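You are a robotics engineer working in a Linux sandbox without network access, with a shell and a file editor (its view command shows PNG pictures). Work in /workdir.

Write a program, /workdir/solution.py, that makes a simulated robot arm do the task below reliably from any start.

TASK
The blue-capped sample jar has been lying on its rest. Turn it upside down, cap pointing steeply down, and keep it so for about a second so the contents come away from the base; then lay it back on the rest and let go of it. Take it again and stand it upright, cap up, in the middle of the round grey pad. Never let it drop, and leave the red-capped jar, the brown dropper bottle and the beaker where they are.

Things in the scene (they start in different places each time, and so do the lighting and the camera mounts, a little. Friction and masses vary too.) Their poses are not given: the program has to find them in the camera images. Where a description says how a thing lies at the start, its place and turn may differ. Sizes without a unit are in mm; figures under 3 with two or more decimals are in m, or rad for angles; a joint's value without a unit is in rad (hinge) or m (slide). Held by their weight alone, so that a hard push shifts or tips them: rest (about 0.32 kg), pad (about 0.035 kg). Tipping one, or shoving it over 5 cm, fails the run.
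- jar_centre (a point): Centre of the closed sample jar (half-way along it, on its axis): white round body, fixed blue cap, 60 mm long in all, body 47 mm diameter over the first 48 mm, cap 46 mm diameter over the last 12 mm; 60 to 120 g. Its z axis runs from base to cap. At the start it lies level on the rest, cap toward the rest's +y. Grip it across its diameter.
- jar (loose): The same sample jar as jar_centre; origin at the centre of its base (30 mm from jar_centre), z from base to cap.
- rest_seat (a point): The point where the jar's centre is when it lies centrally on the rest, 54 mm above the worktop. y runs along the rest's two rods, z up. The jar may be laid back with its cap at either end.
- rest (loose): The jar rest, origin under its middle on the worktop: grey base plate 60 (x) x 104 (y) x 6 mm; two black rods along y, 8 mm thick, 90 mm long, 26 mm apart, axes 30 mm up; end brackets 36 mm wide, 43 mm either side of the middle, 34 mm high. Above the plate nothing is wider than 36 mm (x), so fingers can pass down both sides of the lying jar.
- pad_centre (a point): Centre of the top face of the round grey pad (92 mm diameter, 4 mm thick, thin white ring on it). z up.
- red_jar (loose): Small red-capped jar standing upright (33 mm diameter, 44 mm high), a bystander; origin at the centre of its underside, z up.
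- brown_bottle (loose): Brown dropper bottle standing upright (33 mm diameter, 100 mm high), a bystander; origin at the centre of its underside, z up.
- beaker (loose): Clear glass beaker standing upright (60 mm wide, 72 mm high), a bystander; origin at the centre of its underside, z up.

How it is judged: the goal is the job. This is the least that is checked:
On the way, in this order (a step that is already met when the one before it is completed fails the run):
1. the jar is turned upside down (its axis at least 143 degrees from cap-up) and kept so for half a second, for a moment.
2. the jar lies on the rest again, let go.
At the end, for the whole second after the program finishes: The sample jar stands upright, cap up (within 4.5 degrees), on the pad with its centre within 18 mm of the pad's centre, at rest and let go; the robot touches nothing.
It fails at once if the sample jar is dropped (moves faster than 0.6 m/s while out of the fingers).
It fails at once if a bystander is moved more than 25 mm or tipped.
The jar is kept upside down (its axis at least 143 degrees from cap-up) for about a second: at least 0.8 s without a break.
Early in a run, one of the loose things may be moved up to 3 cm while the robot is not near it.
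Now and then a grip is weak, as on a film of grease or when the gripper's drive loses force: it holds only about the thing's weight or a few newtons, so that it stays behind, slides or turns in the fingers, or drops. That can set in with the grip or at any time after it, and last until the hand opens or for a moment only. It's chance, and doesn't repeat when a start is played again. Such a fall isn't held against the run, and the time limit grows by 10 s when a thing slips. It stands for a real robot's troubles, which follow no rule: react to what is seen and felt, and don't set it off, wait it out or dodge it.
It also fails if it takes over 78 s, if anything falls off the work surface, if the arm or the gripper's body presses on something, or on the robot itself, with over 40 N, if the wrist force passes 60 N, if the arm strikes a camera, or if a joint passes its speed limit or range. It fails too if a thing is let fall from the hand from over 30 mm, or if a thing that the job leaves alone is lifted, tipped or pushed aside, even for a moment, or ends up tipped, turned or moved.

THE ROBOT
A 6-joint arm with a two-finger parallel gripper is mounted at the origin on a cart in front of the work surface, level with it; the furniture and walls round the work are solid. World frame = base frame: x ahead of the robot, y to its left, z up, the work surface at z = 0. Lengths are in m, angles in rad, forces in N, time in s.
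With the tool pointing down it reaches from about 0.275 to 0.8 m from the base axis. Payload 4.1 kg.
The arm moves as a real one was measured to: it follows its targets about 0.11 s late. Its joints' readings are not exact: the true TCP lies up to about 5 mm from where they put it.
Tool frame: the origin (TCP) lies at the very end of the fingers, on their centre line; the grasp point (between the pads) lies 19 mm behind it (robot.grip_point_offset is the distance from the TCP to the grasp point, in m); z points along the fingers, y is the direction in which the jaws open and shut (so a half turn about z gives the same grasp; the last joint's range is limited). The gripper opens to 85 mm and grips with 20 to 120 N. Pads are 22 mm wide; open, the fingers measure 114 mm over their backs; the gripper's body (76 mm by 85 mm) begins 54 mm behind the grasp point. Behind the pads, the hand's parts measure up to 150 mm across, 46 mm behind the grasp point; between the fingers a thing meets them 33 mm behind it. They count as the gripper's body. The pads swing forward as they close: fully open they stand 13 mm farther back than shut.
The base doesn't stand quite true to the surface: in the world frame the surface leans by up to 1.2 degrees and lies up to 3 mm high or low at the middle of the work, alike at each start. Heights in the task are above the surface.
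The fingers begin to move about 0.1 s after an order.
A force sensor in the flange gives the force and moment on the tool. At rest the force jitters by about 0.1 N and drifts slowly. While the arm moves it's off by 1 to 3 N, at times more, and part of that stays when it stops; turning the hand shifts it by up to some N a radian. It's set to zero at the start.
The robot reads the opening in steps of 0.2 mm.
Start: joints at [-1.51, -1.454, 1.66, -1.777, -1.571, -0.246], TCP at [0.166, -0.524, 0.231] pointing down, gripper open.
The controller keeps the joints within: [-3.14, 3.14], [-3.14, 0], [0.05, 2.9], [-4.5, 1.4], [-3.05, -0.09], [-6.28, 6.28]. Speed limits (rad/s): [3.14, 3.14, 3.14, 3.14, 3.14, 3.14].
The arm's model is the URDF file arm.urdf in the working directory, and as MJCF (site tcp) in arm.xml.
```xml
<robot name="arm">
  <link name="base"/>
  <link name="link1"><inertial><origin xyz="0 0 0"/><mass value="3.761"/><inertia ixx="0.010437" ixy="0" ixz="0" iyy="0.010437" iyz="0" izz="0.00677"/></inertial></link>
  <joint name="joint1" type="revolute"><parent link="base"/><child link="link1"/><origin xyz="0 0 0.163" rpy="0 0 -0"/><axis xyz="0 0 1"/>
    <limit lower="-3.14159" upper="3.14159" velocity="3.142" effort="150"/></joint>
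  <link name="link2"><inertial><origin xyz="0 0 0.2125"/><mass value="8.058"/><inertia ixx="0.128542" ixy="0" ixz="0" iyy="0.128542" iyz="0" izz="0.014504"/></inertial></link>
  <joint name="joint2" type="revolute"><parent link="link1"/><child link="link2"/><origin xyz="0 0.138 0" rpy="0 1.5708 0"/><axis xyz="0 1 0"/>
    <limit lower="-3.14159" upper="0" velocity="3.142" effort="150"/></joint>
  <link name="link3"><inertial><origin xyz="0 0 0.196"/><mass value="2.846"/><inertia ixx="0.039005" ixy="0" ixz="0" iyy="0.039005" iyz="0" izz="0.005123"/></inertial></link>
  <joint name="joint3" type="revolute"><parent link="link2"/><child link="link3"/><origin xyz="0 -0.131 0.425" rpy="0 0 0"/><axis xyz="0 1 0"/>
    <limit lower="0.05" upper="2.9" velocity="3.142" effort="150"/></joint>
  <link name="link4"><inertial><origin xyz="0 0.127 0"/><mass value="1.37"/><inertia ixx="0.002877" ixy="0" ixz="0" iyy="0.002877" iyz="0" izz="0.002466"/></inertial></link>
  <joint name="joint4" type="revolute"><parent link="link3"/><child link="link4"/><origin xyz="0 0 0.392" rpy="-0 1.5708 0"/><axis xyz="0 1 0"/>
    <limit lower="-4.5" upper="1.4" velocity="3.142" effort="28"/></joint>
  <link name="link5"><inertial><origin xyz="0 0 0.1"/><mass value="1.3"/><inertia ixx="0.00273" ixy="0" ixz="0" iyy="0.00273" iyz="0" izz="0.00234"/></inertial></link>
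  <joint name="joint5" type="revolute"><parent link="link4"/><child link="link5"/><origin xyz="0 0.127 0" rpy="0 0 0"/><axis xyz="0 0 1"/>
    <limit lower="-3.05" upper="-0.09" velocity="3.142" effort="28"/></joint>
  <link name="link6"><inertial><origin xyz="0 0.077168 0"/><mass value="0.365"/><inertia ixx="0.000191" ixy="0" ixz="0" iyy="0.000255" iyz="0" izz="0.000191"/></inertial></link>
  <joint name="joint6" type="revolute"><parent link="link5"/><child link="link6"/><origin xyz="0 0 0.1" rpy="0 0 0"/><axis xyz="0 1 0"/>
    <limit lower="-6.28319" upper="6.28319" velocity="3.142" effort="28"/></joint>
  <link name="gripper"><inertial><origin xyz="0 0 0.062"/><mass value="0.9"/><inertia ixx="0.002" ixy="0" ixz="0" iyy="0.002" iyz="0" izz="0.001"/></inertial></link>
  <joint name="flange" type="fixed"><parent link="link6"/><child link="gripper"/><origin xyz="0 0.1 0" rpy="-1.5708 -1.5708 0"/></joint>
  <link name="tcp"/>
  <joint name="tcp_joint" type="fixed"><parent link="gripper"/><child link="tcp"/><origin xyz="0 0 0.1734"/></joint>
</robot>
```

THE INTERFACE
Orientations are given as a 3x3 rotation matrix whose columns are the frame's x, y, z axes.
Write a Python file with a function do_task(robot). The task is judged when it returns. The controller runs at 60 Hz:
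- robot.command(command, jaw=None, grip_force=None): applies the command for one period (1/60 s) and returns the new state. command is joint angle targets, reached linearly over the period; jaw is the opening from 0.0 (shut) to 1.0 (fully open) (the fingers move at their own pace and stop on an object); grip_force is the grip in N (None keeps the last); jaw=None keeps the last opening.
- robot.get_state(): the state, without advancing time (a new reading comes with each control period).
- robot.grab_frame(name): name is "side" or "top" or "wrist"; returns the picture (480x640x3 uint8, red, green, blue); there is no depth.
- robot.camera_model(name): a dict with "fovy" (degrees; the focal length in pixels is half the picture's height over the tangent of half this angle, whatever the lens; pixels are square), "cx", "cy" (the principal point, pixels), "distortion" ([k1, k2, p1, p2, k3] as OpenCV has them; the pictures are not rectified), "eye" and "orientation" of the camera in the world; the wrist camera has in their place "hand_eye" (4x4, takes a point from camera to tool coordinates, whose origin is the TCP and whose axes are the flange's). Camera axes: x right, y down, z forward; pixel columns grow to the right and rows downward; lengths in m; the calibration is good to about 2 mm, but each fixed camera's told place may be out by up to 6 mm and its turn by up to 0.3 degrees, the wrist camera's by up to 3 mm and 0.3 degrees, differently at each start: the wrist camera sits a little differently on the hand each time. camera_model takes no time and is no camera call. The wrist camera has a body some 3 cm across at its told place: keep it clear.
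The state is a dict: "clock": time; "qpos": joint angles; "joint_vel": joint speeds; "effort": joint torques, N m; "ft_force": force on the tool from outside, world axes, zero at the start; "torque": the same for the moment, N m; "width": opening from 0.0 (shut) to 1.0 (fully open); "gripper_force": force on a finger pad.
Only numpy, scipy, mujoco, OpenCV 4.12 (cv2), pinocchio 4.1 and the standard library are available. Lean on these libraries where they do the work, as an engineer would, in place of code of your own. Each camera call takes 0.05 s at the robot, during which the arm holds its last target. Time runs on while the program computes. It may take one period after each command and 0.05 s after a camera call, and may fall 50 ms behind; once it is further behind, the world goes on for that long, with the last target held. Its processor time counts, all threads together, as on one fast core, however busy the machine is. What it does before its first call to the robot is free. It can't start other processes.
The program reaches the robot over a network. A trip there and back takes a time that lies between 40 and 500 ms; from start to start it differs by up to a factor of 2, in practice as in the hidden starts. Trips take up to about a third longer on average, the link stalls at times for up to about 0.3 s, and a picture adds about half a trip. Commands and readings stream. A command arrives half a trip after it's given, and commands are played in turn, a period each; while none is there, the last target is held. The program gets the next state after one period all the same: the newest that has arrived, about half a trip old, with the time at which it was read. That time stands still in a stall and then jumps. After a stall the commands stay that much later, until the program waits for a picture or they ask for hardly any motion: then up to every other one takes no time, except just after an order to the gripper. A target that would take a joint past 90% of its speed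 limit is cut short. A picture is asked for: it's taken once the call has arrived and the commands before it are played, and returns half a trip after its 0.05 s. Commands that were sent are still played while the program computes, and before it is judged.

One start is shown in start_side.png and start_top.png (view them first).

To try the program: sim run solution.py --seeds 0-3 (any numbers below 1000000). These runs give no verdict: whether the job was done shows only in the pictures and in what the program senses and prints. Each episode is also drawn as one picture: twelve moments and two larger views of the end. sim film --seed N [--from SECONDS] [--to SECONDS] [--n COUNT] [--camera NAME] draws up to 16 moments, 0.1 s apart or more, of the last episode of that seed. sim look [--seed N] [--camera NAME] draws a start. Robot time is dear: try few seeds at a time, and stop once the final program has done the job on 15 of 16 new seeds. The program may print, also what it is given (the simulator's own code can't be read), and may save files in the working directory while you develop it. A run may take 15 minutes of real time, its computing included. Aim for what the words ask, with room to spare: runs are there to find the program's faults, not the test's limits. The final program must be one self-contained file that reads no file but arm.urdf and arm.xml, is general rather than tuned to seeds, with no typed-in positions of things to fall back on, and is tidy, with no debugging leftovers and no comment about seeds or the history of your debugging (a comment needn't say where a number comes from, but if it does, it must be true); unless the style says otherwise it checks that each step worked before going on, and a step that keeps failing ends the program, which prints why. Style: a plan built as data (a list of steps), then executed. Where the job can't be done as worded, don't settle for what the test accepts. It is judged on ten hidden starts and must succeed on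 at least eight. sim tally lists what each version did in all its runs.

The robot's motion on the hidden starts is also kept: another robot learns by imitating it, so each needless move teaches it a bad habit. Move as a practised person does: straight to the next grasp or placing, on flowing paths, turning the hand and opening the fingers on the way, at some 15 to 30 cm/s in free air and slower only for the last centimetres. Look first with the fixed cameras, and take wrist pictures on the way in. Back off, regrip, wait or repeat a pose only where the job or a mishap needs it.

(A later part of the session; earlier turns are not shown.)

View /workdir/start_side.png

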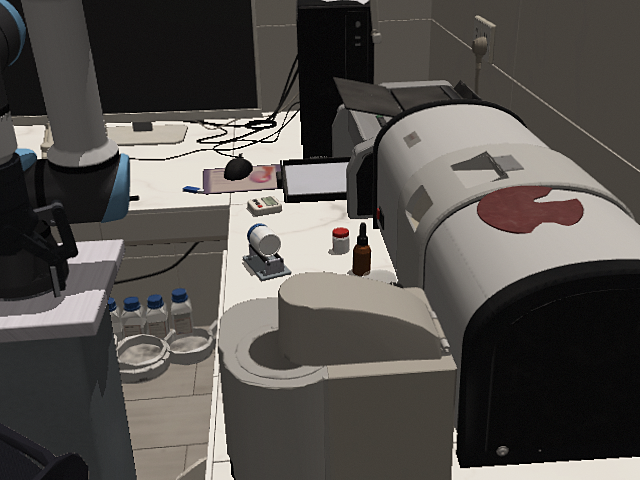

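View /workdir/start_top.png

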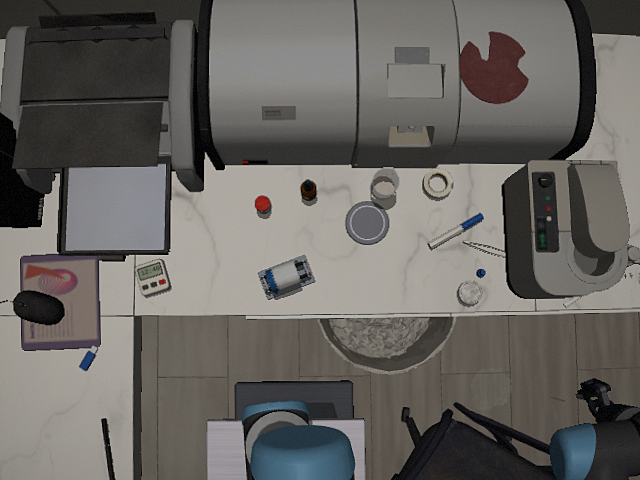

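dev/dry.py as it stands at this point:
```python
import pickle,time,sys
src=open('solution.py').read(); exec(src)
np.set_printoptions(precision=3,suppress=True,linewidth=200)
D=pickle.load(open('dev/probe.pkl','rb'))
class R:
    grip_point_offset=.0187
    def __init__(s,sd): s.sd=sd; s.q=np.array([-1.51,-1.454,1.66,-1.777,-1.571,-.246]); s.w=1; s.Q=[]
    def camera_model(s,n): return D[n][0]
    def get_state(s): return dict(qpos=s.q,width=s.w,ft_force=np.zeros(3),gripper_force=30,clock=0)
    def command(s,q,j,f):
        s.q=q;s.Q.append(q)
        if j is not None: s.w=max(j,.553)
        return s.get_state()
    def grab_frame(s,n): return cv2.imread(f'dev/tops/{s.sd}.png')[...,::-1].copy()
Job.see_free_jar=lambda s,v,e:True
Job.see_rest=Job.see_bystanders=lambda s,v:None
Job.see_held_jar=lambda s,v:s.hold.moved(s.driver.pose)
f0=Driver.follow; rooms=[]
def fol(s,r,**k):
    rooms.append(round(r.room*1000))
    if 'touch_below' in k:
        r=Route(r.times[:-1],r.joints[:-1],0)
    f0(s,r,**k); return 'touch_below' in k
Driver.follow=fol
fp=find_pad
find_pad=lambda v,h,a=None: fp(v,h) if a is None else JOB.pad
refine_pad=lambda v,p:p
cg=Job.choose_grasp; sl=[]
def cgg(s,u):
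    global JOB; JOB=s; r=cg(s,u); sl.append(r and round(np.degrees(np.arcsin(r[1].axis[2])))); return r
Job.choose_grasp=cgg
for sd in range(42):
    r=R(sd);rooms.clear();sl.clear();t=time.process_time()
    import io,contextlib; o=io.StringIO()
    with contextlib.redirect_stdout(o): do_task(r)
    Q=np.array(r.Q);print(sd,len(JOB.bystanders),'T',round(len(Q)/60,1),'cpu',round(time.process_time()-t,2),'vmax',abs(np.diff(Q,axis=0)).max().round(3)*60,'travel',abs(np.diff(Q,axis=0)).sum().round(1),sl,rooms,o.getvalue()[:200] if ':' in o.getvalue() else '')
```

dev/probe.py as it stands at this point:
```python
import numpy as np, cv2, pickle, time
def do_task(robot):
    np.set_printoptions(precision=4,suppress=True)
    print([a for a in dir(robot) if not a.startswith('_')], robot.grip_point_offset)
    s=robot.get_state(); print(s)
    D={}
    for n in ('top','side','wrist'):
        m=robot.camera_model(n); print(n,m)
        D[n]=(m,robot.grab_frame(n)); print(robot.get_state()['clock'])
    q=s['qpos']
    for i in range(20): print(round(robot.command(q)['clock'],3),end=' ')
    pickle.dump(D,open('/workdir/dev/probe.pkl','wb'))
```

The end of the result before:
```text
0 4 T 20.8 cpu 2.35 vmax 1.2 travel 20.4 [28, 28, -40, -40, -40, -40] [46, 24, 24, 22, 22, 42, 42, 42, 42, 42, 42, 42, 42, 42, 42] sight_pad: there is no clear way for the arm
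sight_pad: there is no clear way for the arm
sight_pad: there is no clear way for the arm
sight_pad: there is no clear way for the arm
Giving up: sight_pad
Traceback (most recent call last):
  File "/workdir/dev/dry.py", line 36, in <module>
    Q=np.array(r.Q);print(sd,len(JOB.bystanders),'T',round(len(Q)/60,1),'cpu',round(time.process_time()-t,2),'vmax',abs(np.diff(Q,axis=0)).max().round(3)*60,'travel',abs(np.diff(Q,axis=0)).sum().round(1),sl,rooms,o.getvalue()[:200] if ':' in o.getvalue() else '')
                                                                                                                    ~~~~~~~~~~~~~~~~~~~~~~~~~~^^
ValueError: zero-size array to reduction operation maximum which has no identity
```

```bash
cd /workdir; sed -i 's/Q=np.array(r.Q);/Q=np.array(r.Q+[r.q]*2);/; s/o.getvalue()\[:200\]/o.getvalue()[:70].replace("\\n","|")/' dev/dry.py; python dev/dry.py
```

```text
0 4 T 20.9 cpu 2.47 vmax 1.2 travel 20.4 [28, 28, -40, -40, -40, -40] [46, 24, 24, 22, 22, 42, 42, 42, 42, 42, 42, 42, 42, 42, 42] sight_pad: there is no clear way for the arm|sight_pad: there is no cl
1 4 T 0.0 cpu 0.31 vmax 0.0 travel 0.0 [None, None, None, None] [] approach: there is no room to take hold of the jar|approach: there is 
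2 4 T 16.1 cpu 0.74 vmax 1.2 travel 23.9 [28, 28, -40] [70, 46, 45, 45, 18, 18, 23, 45, 41] 
3 4 T 16.4 cpu 0.86 vmax 1.38 travel 23.9 [28, 28, -40] [29, 43, 43, 37, 43, 46, 38, 33, 41] 
4 4 T 16.8 cpu 1.1 vmax 1.6199999999999999 travel 27.0 [28, 28, -40] [70, 46, 36, 36, 46, 45, 10, 11, 13] 
5 4 T 16.1 cpu 0.84 vmax 1.3199999999999998 travel 24.8 [28, 28, -40] [38, 46, 40, 40, 46, 46, 34, 30, 39] 
6 4 T 15.6 cpu 0.76 vmax 1.2 travel 22.0 [28, 28, -40] [69, 46, 34, 34, 42, 42, 42, 26, 30] 
7 4 T 16.9 cpu 0.76 vmax 1.6199999999999999 travel 23.8 [28, 28, -40] [35, 9, 9, 31, 24, 6, 6, 13, 34] 
8 4 T 21.6 cpu 2.89 vmax 1.5599999999999998 travel 23.5 [28, 28, -40, -40, -40, -40] [28, 23, 23, 21, 20, 18, 7, 18, 18, 7, 18, 18, 7, 18, 18] sight_pad: there is no clear way for the arm|sight_pad: there is no cl
9 4 T 15.8 cpu 0.87 vmax 1.6199999999999999 travel 26.5 [28, 28, -40] [47, 35, 35, 33, 34, 46, 42, 40, 34] 
10 4 T 15.5 cpu 0.82 vmax 1.2 travel 21.6 [28, 28, -40] [42, 12, 12, 13, 2, 1, 2, 53, 46] 
11 4 T 8.7 cpu 0.49 vmax 1.2 travel 11.3 [28, 28, None, None, None, None] [53, 18, 18, 16] approach: there is no room to take hold of the jar|approach: there is 
12 4 T 17.0 cpu 1.03 vmax 1.6199999999999999 travel 27.3 [28, 28, -40] [41, 46, 33, 33, 45, 45, 13, 14, 30] 
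13 4 T 15.6 cpu 0.92 vmax 1.3199999999999998 travel 24.3 [28, 28, -40] [65, 46, 43, 43, 42, 42, 32, 38, 42] 
14 4 T 16.6 cpu 0.73 vmax 1.6199999999999999 travel 28.4 [8, 8, -32] [12, 12, 16, 12, 10, 13, 13, 24, 33] 
15 4 T 0.0 cpu 0.27 vmax 0.0 travel 0.0 [None, None, None, None] [] approach: there is no room to take hold of the jar|approach: there is 
16 4 T 16.5 cpu 0.78 vmax 1.6199999999999999 travel 25.1 [28, 28, -40] [8, 8, 10, 6, 5, 6, 6, 34, 34] 
17 4 T 16.7 cpu 0.85 vmax 1.2 travel 24.1 [28, 28, -40] [70, 46, 35, 35, 46, 30, 30, 69, 46] 
18 4 T 16.1 cpu 0.9 vmax 1.38 travel 22.0 [28, 28, -40] [31, 18, 18, 10, 16, 16, 16, 69, 46] 
19 4 T 15.4 cpu 0.83 vmax 1.2 travel 21.4 [28, 28, -40] [49, 46, 42, 42, 42, 42, 42, 42, 42] 
20 4 T 15.8 cpu 0.7 vmax 1.2 travel 23.1 [28, 28, -40] [34, 33, 33, 27, 33, 29, 29, 31, 39] 
21 4 T 15.7 cpu 0.72 vmax 1.3199999999999998 travel 21.5 [8, 8, -32] [33, 6, 6, 7, 8, 8, 9, 64, 46] 
22 4 T 15.8 cpu 0.73 vmax 1.2 travel 23.6 [28, 28, -40] [52, 46, 36, 36, 46, 46, 37, 36, 45] 
23 4 T 10.3 cpu 0.68 vmax 1.0799999999999998 travel 13.0 [28, 28, None, None, None, None] [38, 8, 8, 6] approach: there is no room to take hold of the jar|approach: there is 
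24 4 T 16.9 cpu 0.94 vmax 1.6199999999999999 travel 27.2 [28, 28, -40] [26, 22, 22, 18, 25, 35, 29, 29, 33] 
25 4 T 15.9 cpu 0.83 vmax 1.38 travel 24.8 [28, 28, -40] [67, 46, 43, 43, 42, 42, 32, 27, 33] 
26 4 T 13.6 cpu 0.9 vmax 1.6199999999999999 travel 18.8 [8, 8, -48, -48, -48, -48] [24, 24, 27, 24, 4, 4, 9, 9] grip: there is no clear way for the arm|grip: there is no clear way fo
27 4 T 15.9 cpu 0.75 vmax 1.2 travel 23.2 [28, 28, -40] [31, 46, 36, 36, 46, 46, 50, 67, 46] 
28 4 T 17.0 cpu 0.94 vmax 1.6199999999999999 travel 27.7 [28, 28, -40] [70, 46, 43, 43, 40, 28, 13, 13, 32] 
29 4 T 15.6 cpu 0.74 vmax 1.26 travel 22.0 [28, 28, -40] [46, 19, 19, 10, 19, 7, 7, 56, 46] 
30 4 T 16.0 cpu 0.81 vmax 1.44 travel 23.4 [28, 28, -40] [66, 46, 44, 44, 42, 42, 42, 45, 46] 
31 4 T 15.6 cpu 0.74 vmax 1.6199999999999999 travel 23.0 [18, 18, -40] [47, 27, 27, 23, 18, 0, 0, 29, 29] 
32 4 T 15.8 cpu 0.75 vmax 1.44 travel 23.9 [28, 28, -40] [66, 46, 44, 44, 42, 42, 39, 22, 34] 
33 4 T 8.7 cpu 0.47 vmax 1.3199999999999998 travel 12.8 [28, 28, None, None, None, None] [39, 34, 34, 31] approach: there is no room to take hold of the jar|approach: there is 
34 4 T 15.9 cpu 0.74 vmax 1.38 travel 23.8 [28, 28, -40] [67, 46, 43, 43, 42, 42, 42, 31, 31] 
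35 4 T 15.8 cpu 0.85 vmax 1.6199999999999999 travel 25.5 [18, 18, -40] [36, 13, 13, 6, 14, 23, 23, 23, 35] 
36 4 T 16.8 cpu 0.81 vmax 1.2 travel 21.6 [28, 28, -40] [49, 39, 27, 25, 6, 6, 6, 69, 46] 
37 4 T 15.9 cpu 0.77 vmax 1.5 travel 24.5 [28, 28, -40] [54, 46, 43, 43, 46, 46, 56, 44, 46] 
38 4 T 16.0 cpu 0.92 vmax 1.2 travel 24.1 [28, 28, -40] [67, 46, 36, 36, 42, 42, 42, 38, 41] 
39 4 T 15.9 cpu 0.76 vmax 1.5599999999999998 travel 22.8 [28, 28, -40] [54, 46, 46, 46, 42, 42, 39, 36, 44] 
40 4 T 15.2 cpu 0.86 vmax 1.38 travel 22.3 [28, 28, -40] [57, 46, 43, 43, 42, 42, 42, 69, 46] 
41 4 T 16.1 cpu 0.74 vmax 1.6199999999999999 travel 25.3 [8, 8, -32] [9, 9, 13, 13, 12, 7, 7, 56, 35]
```

```bash
cd /workdir; for s in $(seq 42 79); do f=$(sim look --seed $s --camera top | cut -d' ' -f2); cp $f dev/tops/$s.png; done; mkdir -p dev/reg; python - <<'E'
import cv2,numpy as np
S=cv2.SIFT_create(contrastThreshold=.01);m=np.zeros((480,640),np.uint8);m[200:380,0:190]=1;m[160:320,410:500]=1;m[300:325,190:500]=1
def F(i,m=None):return S.detectAndCompute(cv2.equalizeHist(cv2.cvtColor(i,6)),m)
k0,d0=F(cv2.imread('dev/tops/0.png'),m)
for s in range(80):
    im=cv2.imread(f'dev/tops/{s}.png');k,d=F(im);M=[a for a,b in cv2.BFMatcher().knnMatch(d0,d,2) if a.distance<.8*b.distance]
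    A,inl=cv2.estimateAffinePartial2D(np.float32([k[a.trainIdx].pt for a in M]),np.float32([k0[a.queryIdx].pt for a in M]),ransacReprojThreshold=2.5)
    print(s,inl.sum(),end='; ');cv2.imwrite(f'dev/reg/{s}.png',cv2.warpAffine(im,A,(640,480),flags=cv2.INTER_CUBIC))
E
python - <<'E'
s=open('/workdir/dev/b_see.py').read()
E
cat > dev/t3.py <<'E'
import pickle
exec(open('solution.py').read())
np.set_printoptions(precision=0,suppress=True,linewidth=200)
m=pickle.load(open('dev/probe.pkl','rb'))['top'][0];T=[]
for sd in range(80):
    v=View(cv2.imread(f'dev/reg/{sd}.png')[...,::-1].copy(),m,make_pose(m['orientation'],m['eye']))
    seat,jar,cl=find_loaded_rest(v);pad=find_pad(v,.004);fr=1-(within(pad,.05)|within(seat.centre,.055));fr[:,:25]=0
    B=find_bystanders(v,fr);Rm=np.c_[cross(seat.axis,UP),seat.axis][:2]
    print(sd,seat.centre[:2]*1000,round(np.degrees(np.arctan2(seat.axis[1],seat.axis[0]))),'pad',pad[:2]*1000,[int(b[3]*1000) for b in B],[(int(b[3]*1000),((b[:2]-seat.centre[:2])@Rm*1000).round().tolist()) for b in B if np.linalg.norm(b[:2]-seat.centre[:2])<.13],'|',[(int(b[3]*1000),((b[:2]-pad[:2])*1000).round().tolist()) for b in B if np.linalg.norm(b[:2]-pad[:2])<.1])
    im=v.image[...,::-1].copy()
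    for b in B: cv2.circle(im,tuple(v.project(np.r_[b[:2],b[3]*.8])[0].round().astype(int)),int(b[2]*530),{.044:(255,255,0),.1:(0,255,255),.072:(0,255,0)}[b[3]],1)
    T.append(im[160:320,200:440])
cv2.imwrite('m.png',np.vstack([np.hstack(T[k:k+8]) for k in range(0,80,8)]))
E
python dev/t3.py
```

View /workdir/m.png

```text
0 277; 1 109; 2 108; 3 100; 4 86; 5 78; 6 79; 7 74; 8 66; 9 79; 10 86; 11 80; 12 79; 13 95; 14 96; 15 70; 16 79; 17 90; 18 111; 19 87; 20 42; 21 78; 22 73; 23 67; 24 79; 25 58; 26 92; 27 74; 28 76; 29 95; 30 69; 31 68; 32 74; 33 62; 34 71; 35 94; 36 84; 37 82; 38 78; 39 78; 40 100; 41 110; 42 75; 43 80; 44 67; 45 71; 46 74; 47 96; 48 93; 49 102; 50 104; 51 81; 52 67; 53 93; 54 90; 55 84; 56 81; 57 84; 58 72; 59 69; 60 88; 61 72; 62 74; 63 88; 64 78; 65 72; 66 84; 67 78; 68 76; 69 90; 70 65; 71 77; 72 92; 73 103; 74 80; 75 91; 76 83; 77 76; 78 81; 79 96; 0 [455. -72.] 79 pad [586. -28.] [44, 100, 72, 72] [(100, [106.0, -35.0])] | []
1 [ 575. -168.] 116 pad [506. 124.] [44, 100, 72, 72] [(100, [81.0, 76.0])] | []
2 [503. 104.] 82 pad [ 456. -142.] [44, 100, 72, 72] [] | []
3 [ 498. -200.] 101 pad [488. 120.] [44, 100, 72, 72] [] | []
4 [435.  36.] 81 pad [ 586. -156.] [44, 100, 72, 72] [] | [(72, [8.0, -78.0])]
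5 [ 430. -246.] 90 pad [566.   4.] [44, 100, 72, 72] [] | []
6 [433.   3.] 93 pad [ 492. -144.] [44, 100, 72, 72] [] | []
7 [ 465. -137.] 87 pad [562. -30.] [44, 100, 72, 72] [(100, [88.0, -29.0])] | []
8 [516. 147.] 110 pad [ 604. -118.] [44, 100, 72, 72] [] | []
9 [480. -60.] 109 pad [526.  86.] [44, 100, 72, 72] [(100, [120.0, -25.0])] | [(44, [88.0, 38.0])]
10 [545. -70.] 84 pad [ 446. -158.] [44, 100, 72, 72] [(100, [79.0, 10.0]), (72, [76.0, -103.0])] | []
11 [548. -38.] 80 pad [ 444. -220.] [44, 100, 72, 72] [(44, [38.0, 120.0]), (100, [70.0, 28.0])] | []
12 [ 421. -265.] 84 pad [560. 112.] [44, 100, 72, 72] [] | [(44, [56.0, -78.0])]
13 [459. -74.] 89 pad [536.  42.] [44, 100, 72, 72] [] | [(44, [90.0, 20.0])]
14 [ 585. -100.] 113 pad [556. 124.] [44, 100, 72, 72] [(100, [61.0, 96.0]), (72, [-29.0, -120.0])] | [(44, [80.0, -52.0])]
15 [559. -11.] 79 pad [ 460. -100.] [44, 100, 72, 72] [(44, [71.0, 76.0]), (100, [69.0, -18.0])] | []
16 [ 570. -106.] 90 pad [526.  58.] [44, 100, 72, 72] [(100, [32.0, 122.0]), (72, [2.0, -108.0])] | [(100, [76.0, -42.0])]
17 [458. 128.] 93 pad [ 460. -226.] [44, 100, 72, 72] [] | []
18 [ 512. -185.] 82 pad [444. 134.] [44, 100, 72, 72] [(72, [96.0, -7.0])] | []
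19 [ 497. -136.] 81 pad [512.  46.] [44, 100, 72, 72] [] | []
20 [ 497. -154.] 99 pad [494.  76.] [44, 100, 72, 72] [(100, [111.0, 48.0])] | []
21 [545.  36.] 82 pad [ 454. -198.] [44, 100, 72, 72] [(44, [37.0, 98.0]), (100, [83.0, -41.0])] | []
22 [ 487. -105.] 105 pad [520. 130.] [44, 100, 72, 72] [] | []
23 [548. 120.] 83 pad [516. -50.] [44, 100, 72, 72] [(44, [80.0, -77.0])] | [(100, [96.0, 8.0])]
24 [ 500. -203.] 100 pad [538.  26.] [44, 100, 72, 72] [(72, [109.0, -25.0])] | [(100, [66.0, -62.0])]
25 [431. -73.] 93 pad [ 540. -188.] [44, 100, 72, 72] [] | [(72, [84.0, 6.0])]
26 [564.  66.] 107 pad [ 520. -168.] [44, 100, 72, 72] [] | [(72, [82.0, -40.0])]
27 [ 432. -240.] 91 pad [436.  34.] [44, 100, 72, 72] [] | []
28 [422. 142.] 80 pad [ 558. -154.] [44, 100, 72, 72] [] | [(72, [68.0, -52.0])]
29 [502. -77.] 89 pad [ 466. -206.] [44, 100, 72, 72] [(100, [89.0, 20.0]), (72, [88.0, -70.0])] | []
30 [452. -22.] 103 pad [ 432. -228.] [44, 100, 72, 72] [] | []
31 [ 530. -118.] 96 pad [530.  60.] [44, 100, 72, 72] [(100, [84.0, 35.0]), (72, [90.0, -77.0])] | [(44, [90.0, 10.0])]
32 [ 452. -106.] 90 pad [556.  74.] [44, 100, 72, 72] [(44, [105.0, 47.0])] | []
33 [ 559. -106.] 88 pad [522. 116.] [44, 100, 72, 72] [(100, [58.0, 82.0])] | []
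34 [467.  46.] 105 pad [ 446. -132.] [44, 100, 72, 72] [] | []
35 [ 528. -211.] 116 pad [548. -46.] [44, 100, 72, 72] [(72, [95.0, -29.0])] | []
36 [546. 121.] 95 pad [ 446. -186.] [44, 100, 72, 72] [(44, [83.0, -66.0])] | []
37 [ 422. -152.] 107 pad [466. 102.] [44, 100, 72, 72] [] | []
38 [420.  84.] 104 pad [ 510. -102.] [44, 100, 72, 72] [] | []
39 [ 450. -114.] 91 pad [488. 148.] [44, 100, 72, 72] [] | []
40 [ 429. -149.] 82 pad [440.   4.] [44, 100, 72, 72] [] | []
41 [592. -39.] 111 pad [ 458. -126.] [44, 100, 72, 72] [(100, [-37.0, 110.0])] | []
42 [535.  87.] 106 pad [530. -78.] [44, 100, 72, 72] [(44, [92.0, -36.0]), (100, [37.0, -107.0])] | [(72, [68.0, -70.0])]
43 [445. -46.] 111 pad [ 430. -206.] [44, 100, 72, 72] [] | []
44 [515. -36.] 117 pad [ 458. -230.] [44, 100, 72, 72] [(100, [88.0, -55.0])] | []
45 [545. -47.] 111 pad [440. -96.] [44, 100, 72, 72] [(100, [75.0, -26.0])] | []
46 [555.  42.] 103 pad [ 426. -206.] [44, 100, 72, 72] [(44, [-74.0, -78.0]), (100, [35.0, -121.0])] | []
47 [536.  59.] 82 pad [484. -80.] [44, 100, 72, 72] [(44, [83.0, -2.0])] | []
48 [576. -67.] 106 pad [432. -50.] [44, 100, 72, 72] [(100, [70.0, 108.0]), (72, [18.0, -114.0])] | []
49 [471. 128.] 104 pad [ 432. -232.] [44, 100, 72, 72] [] | []
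50 [559. -40.] 118 pad [446. -58.] [44, 100, 72, 72] [(44, [82.0, 65.0]), (100, [65.0, -29.0])] | []
51 [ 455. -172.] 88 pad [514.  52.] [44, 100, 72, 72] [] | [(100, [72.0, -48.0])]
52 [ 431. -133.] 79 pad [524.  52.] [44, 100, 72, 72] [] | []
53 [446. -32.] 116 pad [520. 114.] [44, 100, 72, 72] [] | []
54 [ 528. -124.] 102 pad [516.  92.] [44, 100, 72, 72] [] | []
55 [ 537. -186.] 88 pad [452. 134.] [44, 100, 72, 72] [(72, [87.0, -29.0])] | []
56 [565.  96.] 107 pad [488. -72.] [44, 100, 72, 72] [(44, [-24.0, 100.0])] | []
57 [545. -74.] 92 pad [ 512. -210.] [44, 100, 72, 72] [(100, [77.0, 33.0]), (72, [81.0, -75.0])] | []
58 [ 439. -209.] 86 pad [548. 112.] [44, 100, 72, 72] [] | [(44, [82.0, -52.0])]
59 [ 565. -116.] 94 pad [512.  34.] [44, 100, 72, 72] [(100, [55.0, 100.0]), (72, [-84.0, -88.0])] | []
60 [464. -62.] 118 pad [564. 124.] [44, 100, 72, 72] [(100, [108.0, -55.0])] | [(44, [68.0, -72.0])]
61 [ 483. -201.] 106 pad [474.  78.] [44, 100, 72, 72] [(72, [126.0, 20.0])] | []
62 [ 463. -212.] 90 pad [528.  74.] [44, 100, 72, 72] [] | [(44, [94.0, -18.0])]
63 [ 539. -195.] 98 pad [498. 100.] [44, 100, 72, 72] [(72, [88.0, -30.0])] | []
64 [433. -99.] 91 pad [518.  28.] [44, 100, 72, 72] [] | []
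65 [562. -40.] 88 pad [452.  18.] [44, 100, 72, 72] [] | []
66 [461. -74.] 103 pad [498. 100.] [44, 100, 72, 72] [] | [(44, [98.0, -8.0])]
67 [ 493. -217.] 89 pad [440.  52.] [44, 100, 72, 72] [(72, [119.0, 24.0])] | []
68 [559. 123.] 103 pad [ 430. -146.] [44, 100, 72, 72] [(44, [45.0, -95.0])] | []
69 [566.  39.] 108 pad [ 572. -152.] [44, 100, 72, 72] [(44, [80.0, 32.0])] | [(72, [74.0, -34.0])]
70 [470. -55.] 117 pad [ 438. -222.] [44, 100, 72, 72] [(100, [83.0, -80.0])] | []
71 [446.  65.] 104 pad [482. -92.] [44, 100, 72, 72] [] | []
72 [473. -89.] 83 pad [470.  60.] [44, 100, 72, 72] [] | []
73 [ 433. -101.] 118 pad [592. -90.] [44, 100, 72, 72] [] | []
74 [ 580. -150.] 105 pad [532. 122.] [44, 100, 72, 72] [(100, [72.0, 70.0]), (72, [-90.0, 42.0])] | []
75 [443. 121.] 105 pad [ 482. -154.] [44, 100, 72, 72] [] | []
76 [501. -25.] 107 pad [ 544. -184.] [44, 100, 72, 72] [(100, [105.0, -37.0])] | [(72, [78.0, -42.0])]
77 [504. -61.] 91 pad [586.  98.] [44, 100, 72, 72] [(44, [100.0, 21.0])] | []
78 [ 584. -128.] 112 pad [530.  78.] [44, 100, 72, 72] [] | []
79 [468. -94.] 79 pad [594.  72.] [44, 72, 72] [] | []
```

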